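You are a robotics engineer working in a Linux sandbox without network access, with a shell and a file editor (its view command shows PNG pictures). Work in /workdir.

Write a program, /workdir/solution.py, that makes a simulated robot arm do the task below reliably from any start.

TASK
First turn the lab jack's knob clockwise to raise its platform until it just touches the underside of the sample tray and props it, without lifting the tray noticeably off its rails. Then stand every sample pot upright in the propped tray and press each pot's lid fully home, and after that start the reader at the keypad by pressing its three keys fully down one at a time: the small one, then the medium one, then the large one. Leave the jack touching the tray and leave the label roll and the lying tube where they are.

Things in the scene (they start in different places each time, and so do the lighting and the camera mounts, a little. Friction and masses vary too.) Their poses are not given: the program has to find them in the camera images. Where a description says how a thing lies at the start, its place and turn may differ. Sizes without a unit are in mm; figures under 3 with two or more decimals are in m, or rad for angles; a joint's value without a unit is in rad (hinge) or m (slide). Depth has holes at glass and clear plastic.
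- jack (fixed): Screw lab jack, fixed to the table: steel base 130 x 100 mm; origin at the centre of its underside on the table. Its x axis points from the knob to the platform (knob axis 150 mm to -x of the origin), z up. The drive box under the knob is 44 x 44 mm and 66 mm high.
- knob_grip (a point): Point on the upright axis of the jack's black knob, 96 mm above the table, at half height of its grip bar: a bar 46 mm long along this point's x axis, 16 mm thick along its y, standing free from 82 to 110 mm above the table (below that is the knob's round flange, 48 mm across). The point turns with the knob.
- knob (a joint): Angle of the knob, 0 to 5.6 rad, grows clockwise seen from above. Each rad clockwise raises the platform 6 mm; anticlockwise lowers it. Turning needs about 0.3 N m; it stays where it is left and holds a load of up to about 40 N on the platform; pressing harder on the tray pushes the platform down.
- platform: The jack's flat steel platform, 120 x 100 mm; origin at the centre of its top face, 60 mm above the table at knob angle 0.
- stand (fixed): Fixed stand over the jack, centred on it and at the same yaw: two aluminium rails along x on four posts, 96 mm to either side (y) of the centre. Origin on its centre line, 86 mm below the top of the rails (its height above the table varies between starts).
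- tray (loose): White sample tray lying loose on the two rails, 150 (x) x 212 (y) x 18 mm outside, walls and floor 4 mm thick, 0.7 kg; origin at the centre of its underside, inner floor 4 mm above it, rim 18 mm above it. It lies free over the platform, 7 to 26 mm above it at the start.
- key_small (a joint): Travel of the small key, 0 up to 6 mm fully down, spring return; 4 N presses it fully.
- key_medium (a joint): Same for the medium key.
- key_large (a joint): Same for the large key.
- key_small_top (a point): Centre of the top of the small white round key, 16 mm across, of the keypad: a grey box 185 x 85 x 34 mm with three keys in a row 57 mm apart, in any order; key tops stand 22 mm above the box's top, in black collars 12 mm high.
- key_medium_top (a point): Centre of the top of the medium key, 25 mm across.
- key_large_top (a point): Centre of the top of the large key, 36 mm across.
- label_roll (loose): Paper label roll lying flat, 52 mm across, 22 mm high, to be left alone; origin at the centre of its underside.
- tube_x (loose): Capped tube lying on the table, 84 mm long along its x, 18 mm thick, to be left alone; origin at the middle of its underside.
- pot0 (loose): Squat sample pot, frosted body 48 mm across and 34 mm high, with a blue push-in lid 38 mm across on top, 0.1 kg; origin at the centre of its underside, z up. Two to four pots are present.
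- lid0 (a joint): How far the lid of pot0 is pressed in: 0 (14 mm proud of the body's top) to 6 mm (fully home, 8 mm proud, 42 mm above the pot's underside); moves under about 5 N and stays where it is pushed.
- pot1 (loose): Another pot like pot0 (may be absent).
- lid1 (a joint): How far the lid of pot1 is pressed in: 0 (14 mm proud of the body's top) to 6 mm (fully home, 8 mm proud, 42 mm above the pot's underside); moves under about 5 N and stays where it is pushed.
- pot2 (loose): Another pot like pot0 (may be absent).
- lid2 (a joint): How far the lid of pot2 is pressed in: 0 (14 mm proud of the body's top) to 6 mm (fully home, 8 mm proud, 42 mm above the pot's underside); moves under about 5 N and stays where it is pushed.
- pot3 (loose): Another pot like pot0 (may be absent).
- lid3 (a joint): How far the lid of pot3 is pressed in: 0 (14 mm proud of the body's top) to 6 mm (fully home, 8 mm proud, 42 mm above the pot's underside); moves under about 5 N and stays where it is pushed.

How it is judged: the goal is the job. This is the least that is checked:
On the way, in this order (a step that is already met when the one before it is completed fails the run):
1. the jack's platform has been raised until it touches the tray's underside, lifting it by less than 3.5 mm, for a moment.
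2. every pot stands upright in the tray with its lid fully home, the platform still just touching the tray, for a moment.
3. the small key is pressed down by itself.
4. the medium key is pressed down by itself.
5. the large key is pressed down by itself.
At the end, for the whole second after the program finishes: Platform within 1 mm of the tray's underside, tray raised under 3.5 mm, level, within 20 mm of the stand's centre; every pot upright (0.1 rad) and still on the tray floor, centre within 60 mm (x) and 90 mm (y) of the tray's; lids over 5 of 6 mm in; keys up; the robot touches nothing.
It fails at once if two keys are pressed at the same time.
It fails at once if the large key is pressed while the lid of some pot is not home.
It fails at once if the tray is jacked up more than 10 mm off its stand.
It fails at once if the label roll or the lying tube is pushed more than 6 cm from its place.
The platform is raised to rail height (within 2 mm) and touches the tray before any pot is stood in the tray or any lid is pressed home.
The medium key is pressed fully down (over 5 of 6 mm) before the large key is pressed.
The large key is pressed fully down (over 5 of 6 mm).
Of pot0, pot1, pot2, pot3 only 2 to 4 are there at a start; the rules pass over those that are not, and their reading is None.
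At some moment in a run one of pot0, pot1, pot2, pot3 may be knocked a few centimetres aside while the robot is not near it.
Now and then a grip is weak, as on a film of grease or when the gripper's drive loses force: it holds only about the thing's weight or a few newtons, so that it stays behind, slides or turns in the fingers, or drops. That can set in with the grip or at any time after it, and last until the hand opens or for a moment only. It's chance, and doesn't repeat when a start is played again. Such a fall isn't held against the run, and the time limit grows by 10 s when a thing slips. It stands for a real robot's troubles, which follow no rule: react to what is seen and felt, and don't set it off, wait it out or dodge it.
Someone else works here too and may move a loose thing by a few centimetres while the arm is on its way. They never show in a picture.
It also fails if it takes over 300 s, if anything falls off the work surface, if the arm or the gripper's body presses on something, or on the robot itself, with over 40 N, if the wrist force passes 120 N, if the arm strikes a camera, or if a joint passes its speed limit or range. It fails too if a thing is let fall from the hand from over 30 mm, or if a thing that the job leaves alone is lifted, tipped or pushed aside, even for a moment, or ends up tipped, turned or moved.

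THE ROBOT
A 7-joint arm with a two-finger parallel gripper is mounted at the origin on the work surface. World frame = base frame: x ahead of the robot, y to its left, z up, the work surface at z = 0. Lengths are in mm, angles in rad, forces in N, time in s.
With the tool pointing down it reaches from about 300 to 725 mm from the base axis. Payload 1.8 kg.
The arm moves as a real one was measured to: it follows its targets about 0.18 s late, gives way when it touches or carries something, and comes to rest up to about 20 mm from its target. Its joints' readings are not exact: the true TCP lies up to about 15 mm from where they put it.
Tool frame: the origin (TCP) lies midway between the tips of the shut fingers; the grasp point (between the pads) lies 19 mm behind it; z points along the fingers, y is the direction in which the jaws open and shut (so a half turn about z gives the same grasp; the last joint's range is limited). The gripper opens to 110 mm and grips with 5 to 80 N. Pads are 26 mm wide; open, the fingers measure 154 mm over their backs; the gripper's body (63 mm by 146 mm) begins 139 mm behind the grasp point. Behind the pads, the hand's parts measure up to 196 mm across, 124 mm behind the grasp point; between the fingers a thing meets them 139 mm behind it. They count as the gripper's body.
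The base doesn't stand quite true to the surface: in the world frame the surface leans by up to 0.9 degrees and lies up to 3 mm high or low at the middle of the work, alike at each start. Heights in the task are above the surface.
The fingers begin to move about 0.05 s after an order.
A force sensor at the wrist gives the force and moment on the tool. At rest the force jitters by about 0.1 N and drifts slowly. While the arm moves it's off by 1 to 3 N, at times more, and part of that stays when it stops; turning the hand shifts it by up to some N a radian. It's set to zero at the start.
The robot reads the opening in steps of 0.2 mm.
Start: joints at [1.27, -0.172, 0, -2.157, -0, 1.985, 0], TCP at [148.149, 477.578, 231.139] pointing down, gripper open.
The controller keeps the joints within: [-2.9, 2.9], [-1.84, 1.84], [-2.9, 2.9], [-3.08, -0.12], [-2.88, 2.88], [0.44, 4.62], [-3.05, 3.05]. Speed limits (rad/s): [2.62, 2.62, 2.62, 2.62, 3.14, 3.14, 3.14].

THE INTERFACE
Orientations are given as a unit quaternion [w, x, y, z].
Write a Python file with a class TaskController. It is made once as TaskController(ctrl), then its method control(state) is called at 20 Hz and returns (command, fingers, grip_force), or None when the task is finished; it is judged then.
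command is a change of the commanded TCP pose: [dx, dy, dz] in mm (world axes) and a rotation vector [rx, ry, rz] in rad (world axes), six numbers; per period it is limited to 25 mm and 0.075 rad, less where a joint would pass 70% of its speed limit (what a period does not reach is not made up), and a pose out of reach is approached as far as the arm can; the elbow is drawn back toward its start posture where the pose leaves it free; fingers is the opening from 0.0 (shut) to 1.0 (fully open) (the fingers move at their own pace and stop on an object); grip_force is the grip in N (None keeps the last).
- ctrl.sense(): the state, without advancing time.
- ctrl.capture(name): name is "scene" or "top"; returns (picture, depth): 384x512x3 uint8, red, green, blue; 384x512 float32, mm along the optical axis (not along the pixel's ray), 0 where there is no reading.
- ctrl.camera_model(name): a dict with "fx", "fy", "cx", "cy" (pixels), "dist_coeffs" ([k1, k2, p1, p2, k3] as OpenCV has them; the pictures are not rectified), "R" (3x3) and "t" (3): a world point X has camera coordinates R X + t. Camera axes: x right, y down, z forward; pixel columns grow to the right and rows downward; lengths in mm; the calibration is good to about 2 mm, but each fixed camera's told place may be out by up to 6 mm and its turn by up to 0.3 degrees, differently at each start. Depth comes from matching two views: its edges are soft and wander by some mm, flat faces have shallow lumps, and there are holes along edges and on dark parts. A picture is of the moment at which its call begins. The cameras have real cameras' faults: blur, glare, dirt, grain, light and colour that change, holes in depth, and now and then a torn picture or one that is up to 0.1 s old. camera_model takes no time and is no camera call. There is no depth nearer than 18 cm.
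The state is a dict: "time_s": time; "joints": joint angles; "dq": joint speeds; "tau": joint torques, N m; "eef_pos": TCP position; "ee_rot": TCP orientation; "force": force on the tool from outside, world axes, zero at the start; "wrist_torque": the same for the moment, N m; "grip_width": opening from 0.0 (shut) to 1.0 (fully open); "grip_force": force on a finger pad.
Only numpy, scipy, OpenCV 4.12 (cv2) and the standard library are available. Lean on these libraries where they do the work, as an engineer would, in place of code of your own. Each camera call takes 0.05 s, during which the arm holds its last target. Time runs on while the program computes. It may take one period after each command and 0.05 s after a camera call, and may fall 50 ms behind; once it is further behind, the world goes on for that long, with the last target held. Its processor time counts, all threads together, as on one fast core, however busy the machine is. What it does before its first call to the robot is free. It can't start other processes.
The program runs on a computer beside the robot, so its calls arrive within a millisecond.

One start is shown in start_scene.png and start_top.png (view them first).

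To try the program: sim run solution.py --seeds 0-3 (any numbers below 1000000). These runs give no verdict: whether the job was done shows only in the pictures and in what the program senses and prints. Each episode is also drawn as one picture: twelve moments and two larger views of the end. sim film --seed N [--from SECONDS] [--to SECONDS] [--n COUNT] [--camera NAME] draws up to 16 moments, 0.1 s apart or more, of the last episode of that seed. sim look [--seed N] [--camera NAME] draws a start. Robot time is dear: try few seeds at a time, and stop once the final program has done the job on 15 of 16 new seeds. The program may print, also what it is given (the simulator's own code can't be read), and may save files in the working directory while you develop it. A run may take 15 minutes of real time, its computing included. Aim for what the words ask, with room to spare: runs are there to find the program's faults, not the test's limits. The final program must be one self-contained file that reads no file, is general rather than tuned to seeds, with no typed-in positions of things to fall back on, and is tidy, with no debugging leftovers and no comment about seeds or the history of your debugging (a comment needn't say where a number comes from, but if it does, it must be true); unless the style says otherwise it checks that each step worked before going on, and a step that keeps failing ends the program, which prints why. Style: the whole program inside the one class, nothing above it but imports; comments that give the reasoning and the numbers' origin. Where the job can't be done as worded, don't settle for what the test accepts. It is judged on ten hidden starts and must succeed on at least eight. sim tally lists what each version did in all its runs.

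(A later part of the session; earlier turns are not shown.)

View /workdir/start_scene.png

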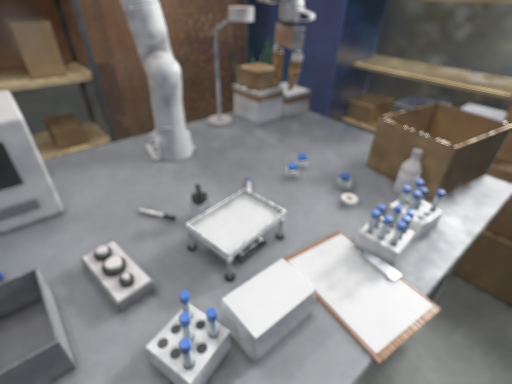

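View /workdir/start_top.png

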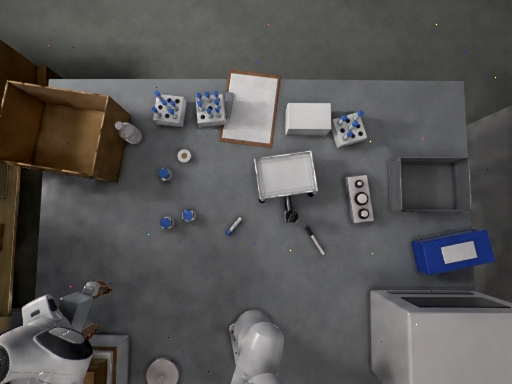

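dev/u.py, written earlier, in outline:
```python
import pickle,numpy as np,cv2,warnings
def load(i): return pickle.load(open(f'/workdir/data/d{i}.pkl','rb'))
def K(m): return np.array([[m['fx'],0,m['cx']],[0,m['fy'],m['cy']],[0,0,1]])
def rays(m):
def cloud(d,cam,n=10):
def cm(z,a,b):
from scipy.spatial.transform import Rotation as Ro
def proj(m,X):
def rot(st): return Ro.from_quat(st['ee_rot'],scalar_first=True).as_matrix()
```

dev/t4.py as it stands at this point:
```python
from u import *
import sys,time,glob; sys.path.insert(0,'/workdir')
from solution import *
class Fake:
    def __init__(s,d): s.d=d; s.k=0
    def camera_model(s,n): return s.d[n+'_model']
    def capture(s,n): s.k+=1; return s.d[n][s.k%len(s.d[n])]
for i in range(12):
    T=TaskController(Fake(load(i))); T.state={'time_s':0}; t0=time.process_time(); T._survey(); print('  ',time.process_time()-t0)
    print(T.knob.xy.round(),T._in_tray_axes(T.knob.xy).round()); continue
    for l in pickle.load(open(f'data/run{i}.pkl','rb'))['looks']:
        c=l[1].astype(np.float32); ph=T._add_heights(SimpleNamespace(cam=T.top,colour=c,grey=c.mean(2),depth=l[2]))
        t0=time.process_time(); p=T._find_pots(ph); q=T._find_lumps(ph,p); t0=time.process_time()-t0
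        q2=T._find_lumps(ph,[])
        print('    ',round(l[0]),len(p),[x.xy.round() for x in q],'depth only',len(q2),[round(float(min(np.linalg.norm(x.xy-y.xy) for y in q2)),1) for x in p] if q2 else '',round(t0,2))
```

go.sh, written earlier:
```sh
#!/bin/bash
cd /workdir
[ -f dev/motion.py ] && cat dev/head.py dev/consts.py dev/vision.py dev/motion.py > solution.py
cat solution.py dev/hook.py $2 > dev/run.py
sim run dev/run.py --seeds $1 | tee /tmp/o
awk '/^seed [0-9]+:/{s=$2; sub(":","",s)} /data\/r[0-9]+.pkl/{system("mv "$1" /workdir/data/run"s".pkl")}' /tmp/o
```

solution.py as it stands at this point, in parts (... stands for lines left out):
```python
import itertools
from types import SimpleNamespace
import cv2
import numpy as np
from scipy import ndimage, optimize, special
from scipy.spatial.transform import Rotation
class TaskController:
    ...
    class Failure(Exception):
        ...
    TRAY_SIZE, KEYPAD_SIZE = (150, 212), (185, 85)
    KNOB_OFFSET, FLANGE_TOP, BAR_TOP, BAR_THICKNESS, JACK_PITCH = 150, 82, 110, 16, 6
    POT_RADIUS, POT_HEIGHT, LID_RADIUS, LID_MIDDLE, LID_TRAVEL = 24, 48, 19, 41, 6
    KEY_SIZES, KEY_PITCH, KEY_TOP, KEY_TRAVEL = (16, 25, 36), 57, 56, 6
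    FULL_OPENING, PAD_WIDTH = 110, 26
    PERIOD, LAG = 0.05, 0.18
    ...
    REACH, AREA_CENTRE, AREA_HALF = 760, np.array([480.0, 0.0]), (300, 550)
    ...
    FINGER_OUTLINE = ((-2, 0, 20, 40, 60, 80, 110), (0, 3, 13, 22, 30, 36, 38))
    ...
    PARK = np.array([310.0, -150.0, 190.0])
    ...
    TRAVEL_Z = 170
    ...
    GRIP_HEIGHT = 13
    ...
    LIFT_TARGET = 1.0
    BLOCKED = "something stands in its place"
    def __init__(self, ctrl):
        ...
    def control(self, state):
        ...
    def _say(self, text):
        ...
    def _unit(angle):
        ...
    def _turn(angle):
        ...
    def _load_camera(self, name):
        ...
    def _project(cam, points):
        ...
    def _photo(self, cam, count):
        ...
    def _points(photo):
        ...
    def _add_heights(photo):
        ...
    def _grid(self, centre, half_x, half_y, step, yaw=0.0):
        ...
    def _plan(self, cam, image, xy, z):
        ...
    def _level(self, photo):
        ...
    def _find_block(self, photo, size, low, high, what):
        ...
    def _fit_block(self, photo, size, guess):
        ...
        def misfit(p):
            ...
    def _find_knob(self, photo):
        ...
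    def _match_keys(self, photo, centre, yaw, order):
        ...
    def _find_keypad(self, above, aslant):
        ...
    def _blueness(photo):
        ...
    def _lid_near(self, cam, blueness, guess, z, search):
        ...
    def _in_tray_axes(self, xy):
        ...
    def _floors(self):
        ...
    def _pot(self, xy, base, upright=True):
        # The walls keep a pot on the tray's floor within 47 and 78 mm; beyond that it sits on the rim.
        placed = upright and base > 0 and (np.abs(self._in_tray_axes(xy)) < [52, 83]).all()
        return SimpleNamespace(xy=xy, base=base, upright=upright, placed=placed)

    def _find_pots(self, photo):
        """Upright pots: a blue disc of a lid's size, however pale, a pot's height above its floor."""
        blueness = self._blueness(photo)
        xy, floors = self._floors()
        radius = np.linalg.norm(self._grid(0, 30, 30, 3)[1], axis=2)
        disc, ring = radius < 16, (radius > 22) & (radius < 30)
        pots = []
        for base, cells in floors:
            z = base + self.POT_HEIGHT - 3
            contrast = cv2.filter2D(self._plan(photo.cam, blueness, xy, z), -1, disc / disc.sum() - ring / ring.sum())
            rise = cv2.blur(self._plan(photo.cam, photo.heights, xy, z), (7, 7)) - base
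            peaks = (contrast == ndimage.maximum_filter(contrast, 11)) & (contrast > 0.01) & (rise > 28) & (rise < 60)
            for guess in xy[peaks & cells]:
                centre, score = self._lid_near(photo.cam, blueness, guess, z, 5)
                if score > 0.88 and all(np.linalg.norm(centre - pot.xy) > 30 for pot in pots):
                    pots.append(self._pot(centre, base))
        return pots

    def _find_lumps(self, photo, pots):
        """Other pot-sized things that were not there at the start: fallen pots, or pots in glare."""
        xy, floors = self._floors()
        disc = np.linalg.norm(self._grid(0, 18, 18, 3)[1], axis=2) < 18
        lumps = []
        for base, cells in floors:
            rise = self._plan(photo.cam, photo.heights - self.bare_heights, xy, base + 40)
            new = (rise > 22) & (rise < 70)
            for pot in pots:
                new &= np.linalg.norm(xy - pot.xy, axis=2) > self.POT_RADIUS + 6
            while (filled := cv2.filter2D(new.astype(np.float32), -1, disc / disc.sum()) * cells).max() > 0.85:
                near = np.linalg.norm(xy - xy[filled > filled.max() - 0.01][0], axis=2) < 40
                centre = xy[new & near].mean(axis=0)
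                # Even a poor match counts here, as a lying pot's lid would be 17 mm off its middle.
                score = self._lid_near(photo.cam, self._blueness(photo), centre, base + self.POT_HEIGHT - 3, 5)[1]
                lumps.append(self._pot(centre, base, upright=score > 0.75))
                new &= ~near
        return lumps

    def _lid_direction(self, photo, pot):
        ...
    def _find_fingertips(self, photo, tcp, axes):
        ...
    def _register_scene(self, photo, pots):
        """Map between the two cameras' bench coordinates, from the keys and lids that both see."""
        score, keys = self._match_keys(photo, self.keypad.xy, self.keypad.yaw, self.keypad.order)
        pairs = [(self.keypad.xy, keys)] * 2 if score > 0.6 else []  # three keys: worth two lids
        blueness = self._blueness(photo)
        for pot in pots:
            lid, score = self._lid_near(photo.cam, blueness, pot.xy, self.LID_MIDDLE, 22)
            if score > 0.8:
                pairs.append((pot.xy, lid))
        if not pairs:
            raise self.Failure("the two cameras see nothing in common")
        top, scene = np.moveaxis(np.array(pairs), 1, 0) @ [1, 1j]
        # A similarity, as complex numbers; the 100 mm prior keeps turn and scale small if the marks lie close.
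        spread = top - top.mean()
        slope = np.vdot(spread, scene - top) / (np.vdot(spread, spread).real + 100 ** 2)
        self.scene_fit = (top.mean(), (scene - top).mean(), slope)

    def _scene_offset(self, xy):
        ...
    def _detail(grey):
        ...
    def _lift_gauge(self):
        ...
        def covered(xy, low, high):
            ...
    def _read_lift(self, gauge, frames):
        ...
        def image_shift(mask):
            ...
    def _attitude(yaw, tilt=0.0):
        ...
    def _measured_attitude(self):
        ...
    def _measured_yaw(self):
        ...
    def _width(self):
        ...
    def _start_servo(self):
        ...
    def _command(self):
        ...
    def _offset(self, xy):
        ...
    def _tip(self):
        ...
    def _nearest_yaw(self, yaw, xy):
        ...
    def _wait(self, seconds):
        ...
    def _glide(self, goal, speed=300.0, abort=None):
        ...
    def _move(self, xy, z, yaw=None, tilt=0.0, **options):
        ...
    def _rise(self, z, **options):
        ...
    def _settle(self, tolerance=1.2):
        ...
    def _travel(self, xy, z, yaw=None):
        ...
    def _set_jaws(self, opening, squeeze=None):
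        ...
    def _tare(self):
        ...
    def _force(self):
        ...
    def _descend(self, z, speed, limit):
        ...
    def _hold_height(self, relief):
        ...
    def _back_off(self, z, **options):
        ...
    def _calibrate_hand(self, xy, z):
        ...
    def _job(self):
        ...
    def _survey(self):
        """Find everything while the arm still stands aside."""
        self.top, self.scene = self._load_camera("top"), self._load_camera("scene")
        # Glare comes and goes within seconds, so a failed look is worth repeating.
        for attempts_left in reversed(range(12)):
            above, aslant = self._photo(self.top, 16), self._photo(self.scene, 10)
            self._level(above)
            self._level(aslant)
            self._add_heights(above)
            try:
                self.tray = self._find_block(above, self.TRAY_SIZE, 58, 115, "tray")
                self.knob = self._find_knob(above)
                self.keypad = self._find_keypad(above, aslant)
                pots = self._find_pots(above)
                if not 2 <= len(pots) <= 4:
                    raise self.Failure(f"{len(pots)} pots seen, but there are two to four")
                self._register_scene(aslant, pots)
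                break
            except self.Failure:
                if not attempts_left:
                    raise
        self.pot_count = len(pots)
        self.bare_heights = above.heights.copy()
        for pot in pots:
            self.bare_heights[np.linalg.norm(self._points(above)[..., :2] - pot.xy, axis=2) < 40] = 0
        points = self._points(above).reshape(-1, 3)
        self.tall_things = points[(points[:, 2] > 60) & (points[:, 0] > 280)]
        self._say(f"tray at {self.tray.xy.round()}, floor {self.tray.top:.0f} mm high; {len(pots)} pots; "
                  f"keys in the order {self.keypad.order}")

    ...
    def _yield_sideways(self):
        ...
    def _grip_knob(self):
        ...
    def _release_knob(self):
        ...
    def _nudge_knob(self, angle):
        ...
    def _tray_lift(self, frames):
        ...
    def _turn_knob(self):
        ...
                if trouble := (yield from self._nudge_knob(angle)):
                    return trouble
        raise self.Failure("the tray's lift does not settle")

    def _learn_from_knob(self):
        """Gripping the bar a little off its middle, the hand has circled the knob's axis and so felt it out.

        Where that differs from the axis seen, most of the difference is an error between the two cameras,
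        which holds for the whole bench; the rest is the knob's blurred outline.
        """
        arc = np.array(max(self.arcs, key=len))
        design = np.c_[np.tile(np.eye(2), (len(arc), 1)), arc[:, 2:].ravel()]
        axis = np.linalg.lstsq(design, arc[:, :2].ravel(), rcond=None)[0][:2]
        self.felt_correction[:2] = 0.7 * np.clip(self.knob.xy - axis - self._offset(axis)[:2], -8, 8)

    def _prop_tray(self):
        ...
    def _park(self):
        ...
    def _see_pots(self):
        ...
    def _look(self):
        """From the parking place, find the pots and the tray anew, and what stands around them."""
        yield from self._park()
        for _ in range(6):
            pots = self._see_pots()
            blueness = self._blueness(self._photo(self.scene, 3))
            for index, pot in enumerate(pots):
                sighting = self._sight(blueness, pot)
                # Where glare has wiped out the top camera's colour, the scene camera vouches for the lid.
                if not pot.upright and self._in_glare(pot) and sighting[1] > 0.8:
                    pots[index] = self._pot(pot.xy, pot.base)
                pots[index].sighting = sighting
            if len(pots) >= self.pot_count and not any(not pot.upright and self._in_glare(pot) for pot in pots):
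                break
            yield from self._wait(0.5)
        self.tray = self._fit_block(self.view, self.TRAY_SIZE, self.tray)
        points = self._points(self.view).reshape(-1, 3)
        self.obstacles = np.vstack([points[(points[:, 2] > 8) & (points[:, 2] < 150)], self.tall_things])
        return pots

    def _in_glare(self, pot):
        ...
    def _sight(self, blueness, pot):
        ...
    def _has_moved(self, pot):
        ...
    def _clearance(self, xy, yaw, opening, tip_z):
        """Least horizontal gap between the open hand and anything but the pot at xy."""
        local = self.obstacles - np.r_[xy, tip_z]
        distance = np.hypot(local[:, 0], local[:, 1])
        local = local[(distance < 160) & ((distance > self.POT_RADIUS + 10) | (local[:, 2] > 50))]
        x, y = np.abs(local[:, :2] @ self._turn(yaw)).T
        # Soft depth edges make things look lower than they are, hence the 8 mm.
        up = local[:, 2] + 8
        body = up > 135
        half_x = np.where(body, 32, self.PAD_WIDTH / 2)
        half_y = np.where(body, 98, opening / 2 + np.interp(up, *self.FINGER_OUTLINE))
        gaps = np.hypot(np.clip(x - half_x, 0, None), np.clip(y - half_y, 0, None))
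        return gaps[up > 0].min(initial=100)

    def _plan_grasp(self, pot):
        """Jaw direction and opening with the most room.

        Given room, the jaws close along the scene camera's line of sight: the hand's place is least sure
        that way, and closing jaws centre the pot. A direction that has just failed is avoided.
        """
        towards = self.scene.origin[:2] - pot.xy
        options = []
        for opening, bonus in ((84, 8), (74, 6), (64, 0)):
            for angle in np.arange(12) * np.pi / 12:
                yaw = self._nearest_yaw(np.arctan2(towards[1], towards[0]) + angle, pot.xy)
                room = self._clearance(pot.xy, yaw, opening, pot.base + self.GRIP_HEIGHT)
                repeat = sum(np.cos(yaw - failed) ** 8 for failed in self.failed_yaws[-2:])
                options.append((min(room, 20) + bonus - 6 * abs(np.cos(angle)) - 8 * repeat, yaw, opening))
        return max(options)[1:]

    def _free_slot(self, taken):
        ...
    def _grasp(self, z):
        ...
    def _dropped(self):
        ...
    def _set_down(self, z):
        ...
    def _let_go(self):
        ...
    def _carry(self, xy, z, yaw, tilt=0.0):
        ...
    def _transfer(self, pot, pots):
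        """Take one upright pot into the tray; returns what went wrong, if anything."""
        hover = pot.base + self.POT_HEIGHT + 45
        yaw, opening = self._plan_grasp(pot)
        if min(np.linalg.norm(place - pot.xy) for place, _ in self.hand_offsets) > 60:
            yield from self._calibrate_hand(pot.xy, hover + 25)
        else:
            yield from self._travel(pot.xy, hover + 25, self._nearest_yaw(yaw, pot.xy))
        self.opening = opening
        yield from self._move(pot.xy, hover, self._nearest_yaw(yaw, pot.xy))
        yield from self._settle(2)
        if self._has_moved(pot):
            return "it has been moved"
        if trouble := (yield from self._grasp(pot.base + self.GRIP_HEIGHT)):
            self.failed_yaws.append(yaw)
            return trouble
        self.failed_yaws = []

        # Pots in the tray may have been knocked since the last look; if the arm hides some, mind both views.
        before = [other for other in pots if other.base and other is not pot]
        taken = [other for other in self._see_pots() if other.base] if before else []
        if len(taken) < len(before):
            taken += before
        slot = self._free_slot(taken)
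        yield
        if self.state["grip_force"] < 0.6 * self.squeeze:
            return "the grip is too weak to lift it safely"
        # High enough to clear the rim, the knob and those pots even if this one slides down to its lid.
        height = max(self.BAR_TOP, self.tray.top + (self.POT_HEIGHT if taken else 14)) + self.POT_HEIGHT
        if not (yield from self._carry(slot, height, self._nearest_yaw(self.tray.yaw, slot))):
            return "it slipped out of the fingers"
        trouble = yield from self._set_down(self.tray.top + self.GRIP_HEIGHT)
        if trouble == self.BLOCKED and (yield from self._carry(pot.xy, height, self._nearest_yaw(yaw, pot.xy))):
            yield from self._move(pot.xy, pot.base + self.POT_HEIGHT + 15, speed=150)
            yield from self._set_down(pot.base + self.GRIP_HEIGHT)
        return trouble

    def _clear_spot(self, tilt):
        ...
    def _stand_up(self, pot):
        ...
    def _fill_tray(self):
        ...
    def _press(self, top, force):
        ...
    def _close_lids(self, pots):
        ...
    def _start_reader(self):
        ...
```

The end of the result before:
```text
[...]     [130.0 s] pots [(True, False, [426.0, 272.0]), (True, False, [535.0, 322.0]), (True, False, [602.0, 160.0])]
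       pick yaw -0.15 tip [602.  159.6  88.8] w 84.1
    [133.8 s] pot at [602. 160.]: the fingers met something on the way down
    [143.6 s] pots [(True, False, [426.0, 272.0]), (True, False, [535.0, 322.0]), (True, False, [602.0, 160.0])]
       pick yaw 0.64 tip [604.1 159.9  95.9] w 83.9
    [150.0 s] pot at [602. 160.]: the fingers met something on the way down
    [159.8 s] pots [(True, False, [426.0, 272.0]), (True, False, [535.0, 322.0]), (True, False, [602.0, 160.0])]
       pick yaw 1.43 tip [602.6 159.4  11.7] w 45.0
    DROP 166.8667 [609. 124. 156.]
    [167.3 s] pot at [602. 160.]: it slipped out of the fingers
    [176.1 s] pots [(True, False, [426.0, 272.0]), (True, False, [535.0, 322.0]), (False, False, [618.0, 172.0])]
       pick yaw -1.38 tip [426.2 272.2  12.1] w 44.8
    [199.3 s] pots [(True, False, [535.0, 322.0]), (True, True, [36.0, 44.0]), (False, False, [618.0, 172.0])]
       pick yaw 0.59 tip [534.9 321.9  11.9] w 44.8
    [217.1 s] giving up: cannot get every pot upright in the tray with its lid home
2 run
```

```bash
cd /workdir; cat > dev/t5.py <<'E'
from u import *
import sys; sys.path.insert(0,'/workdir')
from solution import *
def rebuild(i):
    d=pickle.load(open(f'data/run{i}.pkl','rb')); T=TaskController(Fk()); cams=[]
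    for c in d['cams']:
        T.ctrl.m=dict(fx=c['matrix'][0,0],fy=c['matrix'][1,1],cx=c['matrix'][0,2],cy=c['matrix'][1,2],dist_coeffs=c['dist'],R=c['rot'],t=-c['rot']@c['origin']); cams.append(T._load_camera(c['name']))
    T.top,T.scene=cams
    for k,v in d['v'].items(): setattr(T,k,v)
    return T,d
class Fk:
    def camera_model(s,n): return s.m
def ph(T,cam,c,dep):
    c=c.astype(np.float32); return T._add_heights(SimpleNamespace(cam=cam,colour=c,grey=c.mean(2),depth=dep))
if __name__=='__main__':
  ims=[]
  for i,k in((17,4),(18,1)):
    T,d=rebuild(i); l=d['looks'][k]; p=ph(T,T.top,l[1],l[2]); P=T._points(p).reshape(-1,3); P=P[(P[:,2]>8)&(P[:,2]<150)&(P[:,0]>200)&(P[:,0]<760)&(abs(P[:,1]-200)<300)]
    im=np.zeros((840,900,3),np.uint8); col=cm(P[:,2][None],0,120)[0]
    for q,c in zip(P,col): cv2.circle(im,(int((500-q[1])*1.5),int((760-q[0])*1.5)),2,c.tolist(),-1)
    for q in T._find_pots(p): cv2.circle(im,(int((500-q.xy[1])*1.5),int((760-q.xy[0])*1.5)),51,(255,255,255))
    ims.append(im); print(i,T.scene_fit)
    for (xy,o),f in zip(T.hand_offsets,T.fing):
        s=ph(T,T.scene,f[0],f[1]); g=T._grid(xy,60,60,4)[0]; h=T._plan(T.scene,s.heights,g,0); g2=T._plan(T.top,p.heights,g,0)
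        print(xy.round(),o.round(1),'scene off',T._scene_offset(xy).round(1),'table h scene',np.median(h[h<8]).round(1),'top',np.median(g2[g2<8]).round(1))
  cv2.imwrite('pics/a.png',np.hstack(ims))
E
python3 dev/t5.py
```

View /workdir/pics/a.png

```text
17 (np.complex128(516.3343078358193+58.482294614683624j), np.complex128(11.552287067002434-10.883513477513265j), np.complex128(-0.004979721132633303-0.004494133099330216j))
[481. -92.] [-11.3  18.5  -2.1] scene off [ 11.1 -10. ] table h scene 1.5 top 0.2
[ 640. -118.] [-9.9 22.3 -6. ] scene off [ 10.1 -10.6] table h scene 2.5 top nan
[571. 197.] [-19.   19.7  -0.8] scene off [ 11.9 -11.8] table h scene 1.3 top 0.5
[422. 241.] [-21.5  16.3  -1.8] scene off [ 12.8 -11.4] table h scene -0.1 top 0.0
[628. -45.] [-11.5  23.3  -5.9] scene off [ 10.5 -10.9] table h scene 1.3 top 2.8
[637. 325.] [-20.9  21.8  -6.9] scene off [ 12.1 -12.8] table h scene -0.3 top -0.1
[471. 315.] [-21.5  16.3  -2.8] scene off [ 12.9 -12. ] table h scene 0.4 top 0.2
[279. 298.] [-22.8  14.   -0.9] scene off [ 13.8 -11. ] table h scene 0.9 top 0.0
[598. 204.] [-19.5  21.   -5.9] scene off [ 11.8 -12. ] table h scene 0.7 top 0.5
[317. 362.] [-23.7  13.3   4.2] scene off [ 13.9 -11.5] table h scene 0.6 top 0.1
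[ 524. -409.] [-4.7 20.  -6. ] scene off [ 9.4 -8.6] table h scene 0.4 top 0.7
18 (np.complex128(506.14960990140503+57.03564040114989j), np.complex128(4.456512575820534+3.892062045935609j), np.complex128(0.015746887461201012-0.001963366013227645j))
[456.  62.] [-6.5  4.9 -1.1] scene off [3.7 4.1] table h scene 4.0 top 0.5
[607.  24.] [-6.4 10.  -7.1] scene off [6.  3.2] table h scene 2.1 top nan
[597. 259.] [-9.7  3.4 -6. ] scene off [6.3 6.9] table h scene -0.1 top -0.5
[609. 151.] [-8.6  4.4 -4.9] scene off [6.3 5.2] table h scene 0.6 top 1.4
[589. 129.] [-8.5  7.8 -4.9] scene off [5.9 4.9] table h scene 0.2 top 1.4
[589. 130.] [-8.3  7.7 -5.1] scene off [5.9 4.9] table h scene 0.6 top 1.3
[590. 130.] [-8.2  7.7 -6.1] scene off [5.9 4.9] table h scene 0.3 top 1.4
[592. 133.] [-8.4  7.9 -6.1] scene off [6.  4.9] table h scene 1.0 top 1.4
[433. 264.] [-7.7  0.1 -3.8] scene off [3.7 7.3] table h scene 0.2 top 0.8
[545. 312.] [-10.2   0.4  -5. ] scene off [5.6 7.8] table h scene -0.0 top 0.4
```

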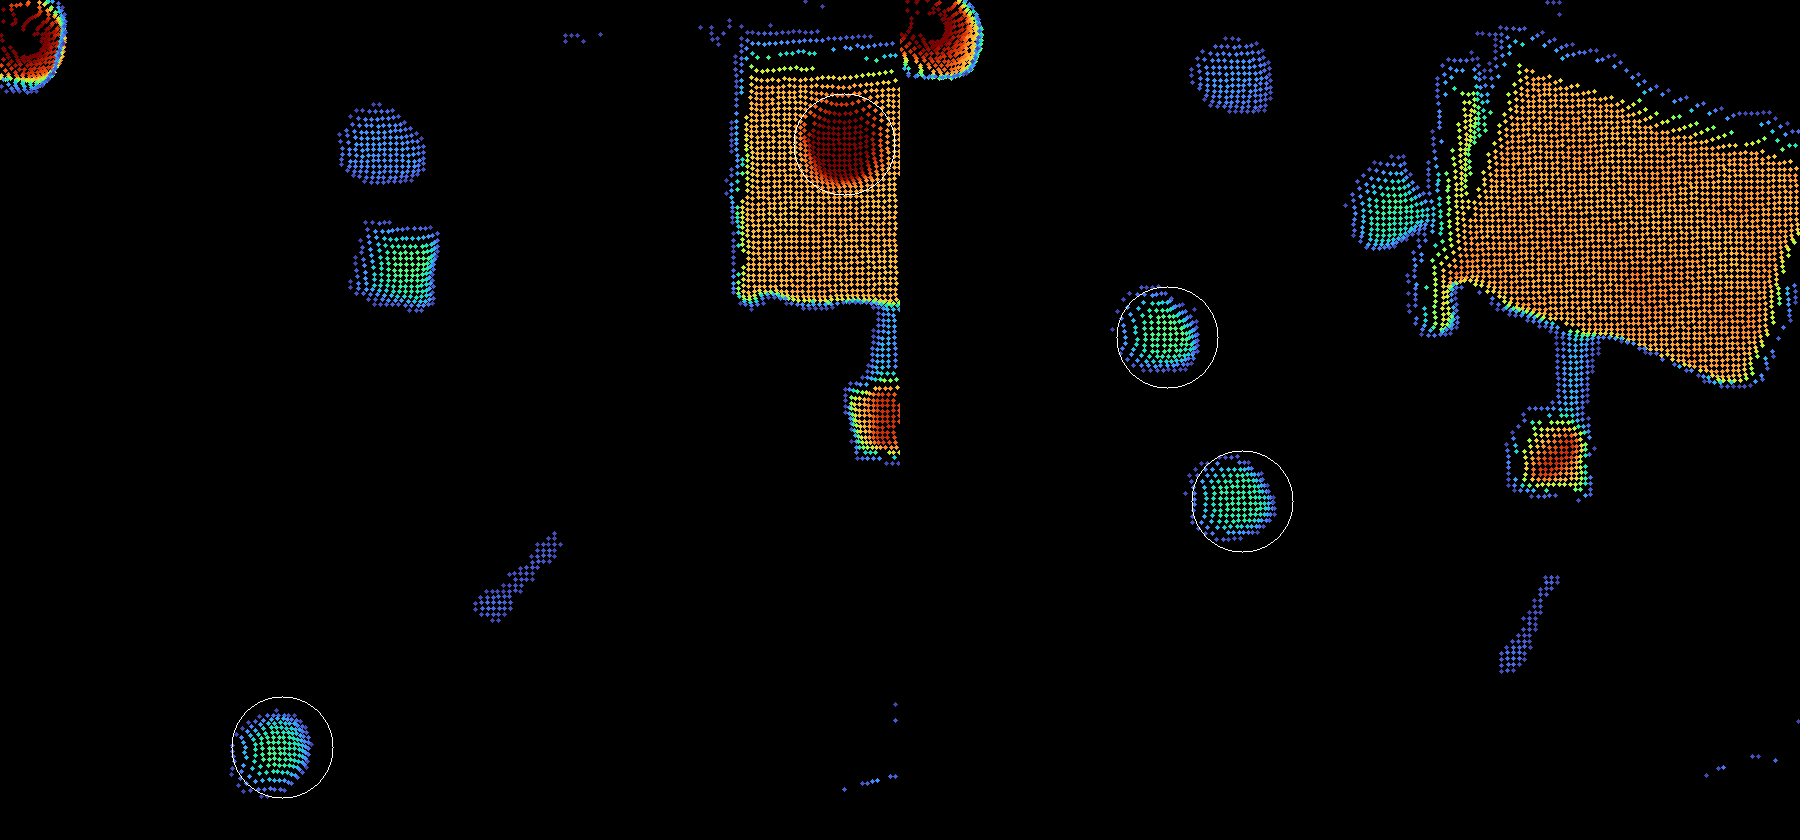

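```bash
cd /workdir; cat > dev/t6.py <<'E'
from t5 import *
def front(T,s,xy):
    P=T._points(s); tow=T.scene.origin[:2]-xy; tow/=np.linalg.norm(tow); side=np.array([-tow[1],tow[0]])
    a=(P[...,:2]-xy)@tow; b=(P[...,:2]-xy)@side
    k=(abs(a-20)<35)&(abs(b)<9)&(P[...,2]>12)&(P[...,2]<30)
    return (np.median(a[k]) if k.sum()>5 else np.nan),k.sum(),tow,side
for i in (6,7,8,11,12,13,14,15,16,17,19):
    T,d=rebuild(i); s=ph(T,T.scene,*T.fing[1][:2]); bl=T._blueness(s)
    ls=[l for l in d['looks'] if l[0]>5]; l=ls[0]
    pots=[p.xy for p in T._find_pots(ph(T,T.top,l[1],l[2])) if not p.base] if i!=17 else map(np.array,[(449.,250),(451.,329),(560.,215),(617.,338)])
    print(i)
    for xy in pots:
        c,sc=T._lid_near(T.scene,bl,xy,41,24); f,n,tow,side=front(T,s,c)
        print('   ',xy.round(),'score %.2f colour along %.1f; depth front-from-colour-centre %.1f (n=%d); depth along %.1f; fit %.1f'%(sc,(c-xy)@tow,f,n,(c-xy)@tow+f,T._scene_offset(xy)@tow))
E
python3 dev/t6.py
```

```text
6
    [407. 431.] score 0.87 colour along 5.1; depth front-from-colour-centre 18.5 (n=17); depth along 23.6; fit 11.4
    [555. 324.] score 0.89 colour along 2.6; depth front-from-colour-centre 21.5 (n=24); depth along 24.1; fit 9.4
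    [589. 205.] score 0.87 colour along 3.9; depth front-from-colour-centre 21.1 (n=30); depth along 25.0; fit 8.0
7
    [421. 395.] score 0.86 colour along -5.2; depth front-from-colour-centre 22.7 (n=17); depth along 17.5; fit -0.1
    [427. 160.] score 0.37 colour along 7.1; depth front-from-colour-centre nan (n=0); depth along nan; fit -0.8
    [570. 421.] score 0.83 colour along 0.0; depth front-from-colour-centre 23.7 (n=22); depth along 23.8; fit 0.1
    [621. 226.] score 0.92 colour along -3.4; depth front-from-colour-centre 24.3 (n=27); depth along 20.8; fit -0.4
8
    [465. 457.] score 0.89 colour along 11.1; depth front-from-colour-centre 11.8 (n=22); depth along 22.8; fit 12.0
    [625. 206.] score 0.89 colour along 12.8; depth front-from-colour-centre 19.4 (n=27); depth along 32.2; fit 9.6
11
    [450. 227.] score 0.60 colour along 18.1; depth front-from-colour-centre nan (n=0); depth along nan; fit -2.7
    [488. 323.] score 0.90 colour along -0.8; depth front-from-colour-centre 21.4 (n=21); depth along 20.6; fit -3.2
12
    [442. 252.] score 0.84 colour along 3.6; depth front-from-colour-centre 24.6 (n=23); depth along 28.2; fit 3.6
    [469. 420.] score 0.89 colour along 0.8; depth front-from-colour-centre 30.2 (n=22); depth along 31.0; fit 3.2
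    [541. 393.] score 0.87 colour along 3.6; depth front-from-colour-centre 25.4 (n=22); depth along 29.0; fit 2.9
    [579. 256.] score 0.92 colour along 2.5; depth front-from-colour-centre 27.7 (n=26); depth along 30.1; fit 2.9
13
    [446. 384.] score 0.29 colour along -6.0; depth front-from-colour-centre nan (n=2); depth along nan; fit -4.8
    [479. 232.] score 0.37 colour along -0.1; depth front-from-colour-centre nan (n=0); depth along nan; fit -5.1
    [554. 220.] score 0.60 colour along -4.7; depth front-from-colour-centre nan (n=3); depth along nan; fit -4.2
    [621. 341.] score 0.89 colour along -4.3; depth front-from-colour-centre 24.9 (n=24); depth along 20.6; fit -3.7
14
    [418. 385.] score 0.89 colour along -2.2; depth front-from-colour-centre 22.7 (n=18); depth along 20.5; fit -1.8
    [483. 201.] score 0.93 colour along -1.4; depth front-from-colour-centre 24.7 (n=21); depth along 23.3; fit -0.7
    [492. 337.] score 0.91 colour along -1.6; depth front-from-colour-centre 23.6 (n=20); depth along 22.0; fit -1.3
    [625. 268.] score 0.90 colour along 1.4; depth front-from-colour-centre 20.7 (n=23); depth along 22.0; fit -0.6
15
    [482. 410.] score 0.89 colour along -2.0; depth front-from-colour-centre 26.2 (n=21); depth along 24.2; fit -2.2
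    [592. 241.] score 0.94 colour along -1.2; depth front-from-colour-centre nan (n=0); depth along nan; fit -0.6
16
    [443. 208.] score 0.93 colour along -8.4; depth front-from-colour-centre 22.0 (n=22); depth along 13.5; fit -9.4
    [463. 325.] score 0.90 colour along -12.0; depth front-from-colour-centre 24.9 (n=20); depth along 12.9; fit -12.0
    [582. 217.] score 0.94 colour along -10.3; depth front-from-colour-centre 24.9 (n=25); depth along 14.6; fit -10.1
17
    [449. 250.] score 0.93 colour along 11.9; depth front-from-colour-centre 15.7 (n=21); depth along 27.6; fit 17.0
    [451. 329.] score 0.90 colour along 17.4; depth front-from-colour-centre 13.4 (n=22); depth along 30.8; fit 17.4
    [560. 215.] score 0.89 colour along 17.6; depth front-from-colour-centre 11.4 (n=28); depth along 28.9; fit 16.7
    [617. 338.] score 0.86 colour along 25.7; depth front-from-colour-centre 1.0 (n=25); depth along 26.7; fit 17.0
19
    [364. 329.] score 0.87 colour along 1.1; depth front-from-colour-centre 21.0 (n=16); depth along 22.1; fit 0.9
    [528. 283.] score 0.27 colour along -6.5; depth front-from-colour-centre nan (n=1); depth along nan; fit 1.7
```

```bash
cd /workdir; python3 - <<'E'
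s=open('solution.py').read()
def rep(a,b):
    global s
    assert s.count(a)==1,(a,s.count(a)); s=s.replace(a,b)
def cut(a,b,new):
    global s
    i=s.index(a); j=s.index(b,i); s=s[:i]+new+s[j:]
rep("from the keys and lids that both see","from the keys and pots that both see")
rep("# three keys: worth two lids","# three keys: worth two pots")
cut("        blueness = self._blueness(photo)\n        for pot in pots:\n            lid, score","        if not pairs:",'''        blueness, points = self._blueness(photo), self._points(photo)
        for pot in pots:
            lid, score = self._lid_near(photo.cam, blueness, pot.xy, self.LID_MIDDLE, 24)
            # The lid's colour gives the bearing. Seen so aslant, one pixel is 8 mm of range, so the range
            # comes from the depth of the pot's near side, as the fingers' range does.
            towards = np.arctan2(*(photo.cam.origin[:2] - lid)[::-1])
            ahead, aside = np.moveaxis((points[..., :2] - lid) @ self._turn(towards), 2, 0)
            wall = (np.abs(ahead - 20) < 35) & (np.abs(aside) < 9) & (np.abs(points[..., 2] - 21) < 9)
            if score > 0.8 and wall.sum() > 12:
                pairs.append((pot.xy, lid + (np.median(ahead[wall]) - self.POT_RADIUS) * self._unit(towards)))
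''')
rep('''            rise = self._plan(photo.cam, photo.heights - self.bare_heights, xy, base + 40)
            new = (rise > 22) & (rise < 70)
''','''            rise = self._plan(photo.cam, photo.heights - (base or self.bare_heights), xy, base + 40)
            new = (rise > 22) & (rise < 70)
''')
cut('        """Least horizontal gap',"        x, y = np.abs(local",'''        """Least horizontal gap between the open hand and anything but the pot at xy; negative if they overlap."""
        points = self.obstacles[np.linalg.norm(self.obstacles[:, :2] - xy, axis=1) < 160]
        # The pot's soft edge trails off behind it, so it is recognised by where the rays pass its shoulder.
        eye, shoulder = self.top.origin, tip_z + 25
        passing = points[:, :2] + (eye[:2] - points[:, :2]) * (shoulder - points[:, 2:]) / (eye[2] - points[:, 2:])
        nearest = np.minimum(np.linalg.norm(passing - xy, axis=1), np.linalg.norm(points[:, :2] - xy, axis=1))
        local = points[(nearest > self.POT_RADIUS + 12) | (points[:, 2] > tip_z + 50)] - np.r_[xy, tip_z]
''')
rep('''        gaps = np.hypot(np.clip(x - half_x, 0, None), np.clip(y - half_y, 0, None))
''','''        beyond = np.array([x - half_x, y - half_y])
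        gaps = np.linalg.norm(np.clip(beyond, 0, None), axis=0) + np.clip(beyond.max(axis=0), None, 0)
''')
rep('''                options.append((min(room, 20) + bonus - 6 * abs(np.cos(angle)) - 8 * repeat, yaw, opening))''',
'''                merit = np.interp(room, (-30, 10, 20), (-110, 10, 20))
                options.append((merit + bonus - 6 * abs(np.cos(angle)) - 8 * repeat, yaw, opening))''')
rep('''        Where that differs from the axis seen, most of the difference is an error between the two cameras,
        which holds for the whole bench; the rest is the knob's blurred outline.''','''        Where that differs from the axis seen, half is put down to the knob's blurred outline and half to
        an error between the two cameras, which holds for the whole bench.''')
rep("= 0.7 * np.clip(self.knob.xy","= 0.5 * np.clip(self.knob.xy")
rep('''        self.tray = self._fit_block(self.view, self.TRAY_SIZE, self.tray)
''','''        self.tray = self._fit_block(self.view, self.TRAY_SIZE, self.tray)
        if np.linalg.norm(self.tray.xy - self.stand_xy) > 25:
            raise self.Failure("the tray has been pushed off the middle of its stand")
''')
rep("        self.pot_count = len(pots)\n","        self.pot_count, self.stand_xy = len(pots), self.tray.xy\n")
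open('solution.py','w').write(s)
E
awk 'length>120' solution.py; python3 dev/t4.py | grep -c tray; dev/go.sh 17-18 dev/fault.py | grep -v -E "drawn|pkl|felt-seen \[.*F|key pressed"
```

```text
12
seed 17: ran (284.65 s, 2.1 s of it while the program computed)
  peaks (forces smoothed over 0.04 s; joint_speed as a share of its limit): {'wrist_N': 15.7, 'joint_speed': 0.69}; upsets: ['pot2 knocked at 45.5 s']
  printed:
    [  0.0 s] tray at [ 630. -102.], floor 82 mm high; 4 pots; keys in the order (36, 25, 16)
    WEAK
       KNOB axis felt-seen [-0.6 -0.3] r 0.1 seen in tray [-149.4    2.9]
    [ 15.2 s] knob: the grip slipped, gripping anew
    [ 31.8 s] platform raised 18.9 mm, tray lifted 1.10 mm
       KNOB axis felt-seen [-0.6 -0.4] r -0.8 seen in tray [-149.4    2.9]
    [ 37.4 s] pots [(True, False, [449.0, 250.0]), (True, False, [451.0, 329.0]), (True, False, [560.0, 215.0]), (True, False, [617.0, 338.0])]
    [ 44.0 s] pot at [560. 215.]: it has been moved
    [ 47.4 s] pots [(True, False, [406.0, 257.0]), (True, False, [451.0, 329.0]), (True, False, [560.0, 215.0]), (True, False, [617.0, 338.0])]
       pick yaw 0.63 tip [560.5 214.4  12.2] w 45.0
    DROP 55.0083 [578. 185. 156.]
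    [ 55.5 s] pot at [560. 215.]: it slipped out of the fingers
    [ 57.9 s] pots [(True, False, [406.0, 256.0]), (True, False, [451.0, 329.0]), (True, False, [617.0, 338.0]), (False, False, [565.0, 226.0])]
       pick yaw 0.73 tip [406.2 255.7  12. ] w 44.8
    [ 66.4 s] pot at [406. 256.]: the grip is too weak to lift it safely
    [ 70.0 s] pots [(True, False, [407.0, 255.0]), (True, False, [451.0, 329.0]), (True, False, [617.0, 338.0]), (False, False, [566.0, 225.0])]
       pick yaw 0.73 tip [407.1 254.8  11.3] w 43.8
    DROP 79.4167 [598.   5. 166.]
    [ 79.9 s] pot at [407. 255.]: it slipped out of the fingers
    [ 82.1 s] pots [(True, False, [451.0, 329.0]), (True, False, [617.0, 338.0]), (False, False, [565.0, 226.0]), (False, False, [-9.0, 54.0])]
       pick yaw 0.97 tip [629.  -41.  100.3] w 43.8
    [104.4 s] pots [(True, False, [255.0, 322.0]), (True, False, [451.0, 329.0]), (True, False, [617.0, 338.0]), (False, False, [565.0, 226.0])]
       pick yaw 0.5 tip [616.7 337.8  11.9] w 43.8
    [126.1 s] pots [(True, False, [255.0, 322.0]), (True, False, [451.0, 329.0]), (True, True, [32.0, 45.0]), (False, False, [566.0, 225.0])]
       pick yaw 0.65 tip [450.8 328.9  11.9] w 44.0
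    [147.9 s] pots [(True, False, [254.0, 322.0]), (True, True, [-28.0, -40.0]), (True, True, [32.0, 44.0]), (False, False, [566.0, 226.0])]
       pick yaw 0.79 tip [254.  321.7  11.2] w 44.0
    [170.9 s] pots [(True, True, [-28.0, -40.0]), (True, True, [-29.0, 44.0]), (True, True, [32.0, 44.0]), (False, False, [565.0, 225.0])]
       pick yaw 1.54 tip [565.2 216.8  18.5] w 44.0
    [195.5 s] pots [(True, False, [286.0, 379.0]), (True, True, [-28.0, -40.0]), (True, True, [-28.0, 44.0]), (True, True, [32.0, 44.0])]
       pick yaw 0.74 tip [286.1 379.   11.9] w 44.3
    [220.2 s] pots [(True, True, [-28.0, -40.0]), (True, True, [-28.0, 44.0]), (True, True, [34.0, -40.0]), (True, True, [32.0, 44.0])]
       press 15 (np.float64(7.6), np.float64(-6.3))
       press 15 (np.float64(7.0), np.float64(-5.6))
       press 15 (np.float64(6.2), np.float64(-5.3))
       press 15 (np.float64(8.1), np.float64(-4.8))
    [254.1 s] pots [(True, True, [-27.0, -40.0]), (True, True, [-27.0, 45.0]), (True, True, [35.0, -39.0]), (True, True, [34.0, 45.0])]
    [254.1 s] 4 pots stand closed in the tray
       press 10 (np.float64(7.9), np.float64(-11.1))
       press 10 (np.float64(7.0), np.float64(-9.7))
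       press 10 (np.float64(6.7), np.float64(-8.6))
    [282.5 s] pots [(True, True, [-27.0, -40.0]), (True, True, [-27.0, 45.0]), (True, True, [35.0, -39.0]), (True, True, [34.0, 45.0])]
    [282.5 s] done
seed 18: ran (191.21 s, 1.41 s of it while the program computed)
  peaks (forces smoothed over 0.04 s; joint_speed as a share of its limit): {'wrist_N': 15.67, 'joint_speed': 0.68}; upsets: ['pot1 knocked at 8.6 s', 'pot0 was moved 35 mm at 35.3 s']
  printed:
    [  0.0 s] tray at [602.  34.], floor 84 mm high; 3 pots; keys in the order (25, 16, 36)
    WEAK
       KNOB axis felt-seen [-4.4 -6.3] r 3.8 seen in tray [149.1  -3. ]
    [ 15.2 s] knob: the grip slipped, gripping anew
    [ 27.1 s] platform raised 17.1 mm, tray lifted 1.02 mm
       KNOB axis felt-seen [-4.1 -6.5] r 6.8 seen in tray [149.1  -3. ]
    [ 32.7 s] pots [(True, False, [426.0, 272.0]), (True, False, [535.0, 322.0]), (True, False, [589.0, 273.0])]
    [ 38.8 s] pot at [589. 273.]: it has been moved
    [ 42.4 s] pots [(True, False, [426.0, 272.0]), (True, False, [535.0, 322.0]), (True, False, [620.0, 289.0])]
       pick yaw 0.27 tip [621.3 289.9  12.2] w 44.8
    DROP 52.675 [616. 185. 163.]
    [ 53.1 s] pot at [620. 289.]: it slipped out of the fingers
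    [ 55.4 s] pots [(True, False, [426.0, 272.0]), (True, False, [535.0, 322.0]), (False, False, [603.0, 184.0])]
       pick yaw 0.59 tip [535.2 321.8  11.9] w 43.8
    DROP 67.2 [560. 137. 165.]
    [ 67.7 s] pot at [535. 322.]: it slipped out of the fingers
    [ 69.8 s] pots [(True, False, [426.0, 272.0]), (True, True, [42.0, -74.0]), (False, False, [603.0, 183.0])]
       pick yaw 0.72 tip [426.  271.6  11.9] w 43.8
    [ 89.5 s] pots [(True, True, [27.0, 45.0]), (True, True, [42.0, -74.0]), (False, False, [602.0, 180.0])]
       pick yaw 1.61 tip [602.5 172.2  18.9] w 44.0
    [114.6 s] pots [(True, False, [326.0, 342.0]), (True, True, [49.0, -73.0]), (True, True, [26.0, 44.0])]
       pick yaw 0.74 tip [326.1 341.9  11.9] w 44.3
    [137.6 s] pots [(True, True, [49.0, -73.0]), (True, True, [26.0, 45.0]), (True, True, [-34.0, -41.0])]
       press 15 (np.float64(8.1), np.float64(-4.6))
       press 15 (np.float64(6.9), np.float64(-5.9))
       press 15 (np.float64(7.0), np.float64(-4.5))
    [163.2 s] pots [(True, True, [50.0, -72.0]), (True, True, [26.0, 45.0]), (True, True, [-35.0, -40.0])]
    [163.2 s] 3 pots stand closed in the tray
       press 10 (np.float64(7.5), np.float64(-7.8))
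       press 10 (np.float64(7.2), np.float64(-7.8))
       press 10 (np.float64(6.8), np.float64(-6.1))
    [189.2 s] pots [(True, True, [50.0, -73.0]), (True, True, [26.0, 45.0]), (True, True, [-35.0, -40.0])]
    [189.2 s] done
2 run
```

```bash
cd /workdir; python3 - <<'E'
s=open('solution.py').read()
def rep(a,b,n=1):
    global s
    assert s.count(a)==n,(a,s.count(a)); s=s.replace(a,b)
rep("within 47 and 78 mm; beyond that it sits on the rim.","within 47 and 78 mm; 8 mm more for measuring error.")
rep("< [52, 83]","< [55, 86]")
rep("        hover = pot.base + self.POT_HEIGHT + 45\n","        hover = pot.base + self.POT_HEIGHT + 55  # open fingers do not hide the lid from the scene camera\n")
rep("hover + 25","hover + 15",2)
open('solution.py','w').write(s)
E
sim run solution.py --seeds 100-107
```

```text
seed 100: ran (167.24 s, 1.14 s of it while the program computed)
  peaks (forces smoothed over 0.04 s; joint_speed as a share of its limit): {'wrist_N': 15.57, 'joint_speed': 0.47}; upsets: ['pot3 knocked at 8.7 s']
  printed:
    [  0.0 s] tray at [626. -11.], floor 87 mm high; 4 pots; keys in the order (25, 16, 36)
    [ 22.4 s] platform raised 21.5 mm, tray lifted 1.15 mm
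    [139.6 s] 4 pots stand closed in the tray
    [149.4 s] small key pressed
    [156.2 s] medium key pressed
    [163.4 s] large key pressed
    [165.3 s] done
seed 101: ran (154.82 s, 1.02 s of it while the program computed)
  peaks (forces smoothed over 0.04 s; joint_speed as a share of its limit): {'wrist_N': 15.82, 'joint_speed': 0.43}; upsets: ['pot0 knocked at 32.5 s']
  printed:
    [  0.0 s] tray at [606. -75.], floor 88 mm high; 3 pots; keys in the order (25, 16, 36)
    [ 21.9 s] knob: the wrist is wound up, gripping anew
    [ 34.6 s] platform raised 24.1 mm, tray lifted 0.97 mm
    [128.2 s] 3 pots stand closed in the tray
    [138.1 s] small key pressed
    [145.1 s] medium key pressed
    [151.2 s] large key pressed
    [153.0 s] done
seed 102: ran (126.62 s, 0.87 s of it while the program computed)
  peaks (forces smoothed over 0.04 s; joint_speed as a share of its limit): {'wrist_N': 15.62, 'joint_speed': 0.47}; upsets: ['pot3 knocked at 11.6 s', 'pot2 was moved 26 mm at 32.8 s']
  printed:
    [  0.0 s] tray at [638. -52.], floor 88 mm high; 2 pots; keys in the order (16, 36, 25)
    [ 24.9 s] platform raised 22.4 mm, tray lifted 1.11 mm
    [ 37.2 s] pot at [591. 274.]: it has been moved
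    [100.8 s] 2 pots stand closed in the tray
    [111.5 s] small key pressed
    [117.5 s] medium key pressed
    [122.7 s] large key pressed
    [124.7 s] done
seed 103: ran (120.64 s, 0.74 s of it while the program computed)
  peaks (forces smoothed over 0.04 s; joint_speed as a share of its limit): {'wrist_N': 15.53, 'joint_speed': 0.47}; upsets: ['pot1 knocked at 25.0 s', 'pot0 was moved 18 mm at 30.8 s']
  printed:
    [  0.0 s] tray at [587. -37.], floor 80 mm high; 2 pots; keys in the order (25, 36, 16)
    [ 21.9 s] platform raised 15.0 mm, tray lifted 0.77 mm
    [ 35.2 s] pot at [508. 231.]: it has been moved
    [ 93.7 s] 2 pots stand closed in the tray
    [104.0 s] small key pressed
    [111.1 s] medium key pressed
    [116.9 s] large key pressed
    [118.8 s] done
seed 104: ran (191.87 s, 1.17 s of it while the program computed)
  peaks (forces smoothed over 0.04 s; joint_speed as a share of its limit): {'wrist_N': 15.35, 'joint_speed': 0.48}; upsets: ['pot0 knocked at 31.0 s']
  printed:
    [  0.0 s] tray at [640. -68.], floor 86 mm high; 4 pots; keys in the order (36, 16, 25)
    [ 23.6 s] platform raised 20.0 mm, tray lifted 1.03 mm
    [ 35.7 s] pot at [539. 213.]: it has been moved
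    [ 65.2 s] pot at [432. 181.]: the grip is too weak to lift it safely
    [163.6 s] 4 pots stand closed in the tray
    [174.1 s] small key pressed
    [181.6 s] medium key pressed
    [188.1 s] large key pressed
    [190.0 s] done
seed 105: ran (161.33 s, 1.03 s of it while the program computed)
  peaks (forces smoothed over 0.04 s; joint_speed as a share of its limit): {'wrist_N': 15.64, 'joint_speed': 0.47}; upsets: ['pot2 knocked at 31.1 s', 'pot1 was moved 29 mm at 32.7 s']
  printed:
    [  0.0 s] tray at [611.  27.], floor 89 mm high; 3 pots; keys in the order (16, 25, 36)
    [ 24.5 s] platform raised 24.1 mm, tray lifted 1.19 mm
    [ 35.8 s] pot at [476. 269.]: it has been moved
    [ 65.0 s] pot at [456. 354.]: the grip is too weak to lift it safely
    [134.2 s] 3 pots stand closed in the tray
    [144.0 s] small key pressed
    [150.9 s] medium key pressed
    [157.5 s] large key pressed
    [159.4 s] done
seed 106: ran (149.37 s, 1.22 s of it while the program computed)
  peaks (forces smoothed over 0.04 s; joint_speed as a share of its limit): {'wrist_N': 15.71, 'joint_speed': 0.45}; upsets: ['pot1 knocked at 48.1 s']
  printed:
    [  0.0 s] tray at [ 608. -118.], floor 80 mm high; 3 pots; keys in the order (36, 16, 25)
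    [ 21.1 s] platform raised 13.1 mm, tray lifted 1.06 mm
    [ 53.8 s] pot at [463. 151.]: the grip is too weak to lift it safely
    [122.4 s] 3 pots stand closed in the tray
    [132.6 s] small key pressed
    [139.4 s] medium key pressed
    [145.6 s] large key pressed
    [147.4 s] done
seed 107: ran (122.62 s, 0.72 s of it while the program computed)
  peaks (forces smoothed over 0.04 s; joint_speed as a share of its limit): {'wrist_N': 15.57, 'joint_speed': 0.48}; upsets: ['pot1 knocked at 54.8 s']
  printed:
    [  0.0 s] tray at [650.  -6.], floor 82 mm high; 2 pots; keys in the order (36, 16, 25)
    [ 23.4 s] knob: the wrist is wound up, gripping anew
    [ 31.8 s] platform raised 16.9 mm, tray lifted 0.91 mm
    [ 95.6 s] 2 pots stand closed in the tray
    [105.8 s] small key pressed
    [112.9 s] medium key pressed
    [118.9 s] large key pressed
    [120.7 s] done
seed 100 drawn, picture: /workdir/pics/film_55_100.png
seed 101 drawn, picture: /workdir/pics/film_55_101.png
seed 102 drawn, picture: /workdir/pics/film_55_102.png
seed 103 drawn, picture: /workdir/pics/film_55_103.png
seed 104 drawn, picture: /workdir/pics/film_55_104.png
seed 105 drawn, picture: /workdir/pics/film_55_105.png
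seed 106 drawn, picture: /workdir/pics/film_55_106.png
seed 107 drawn, picture: /workdir/pics/film_55_107.png
8 run
```

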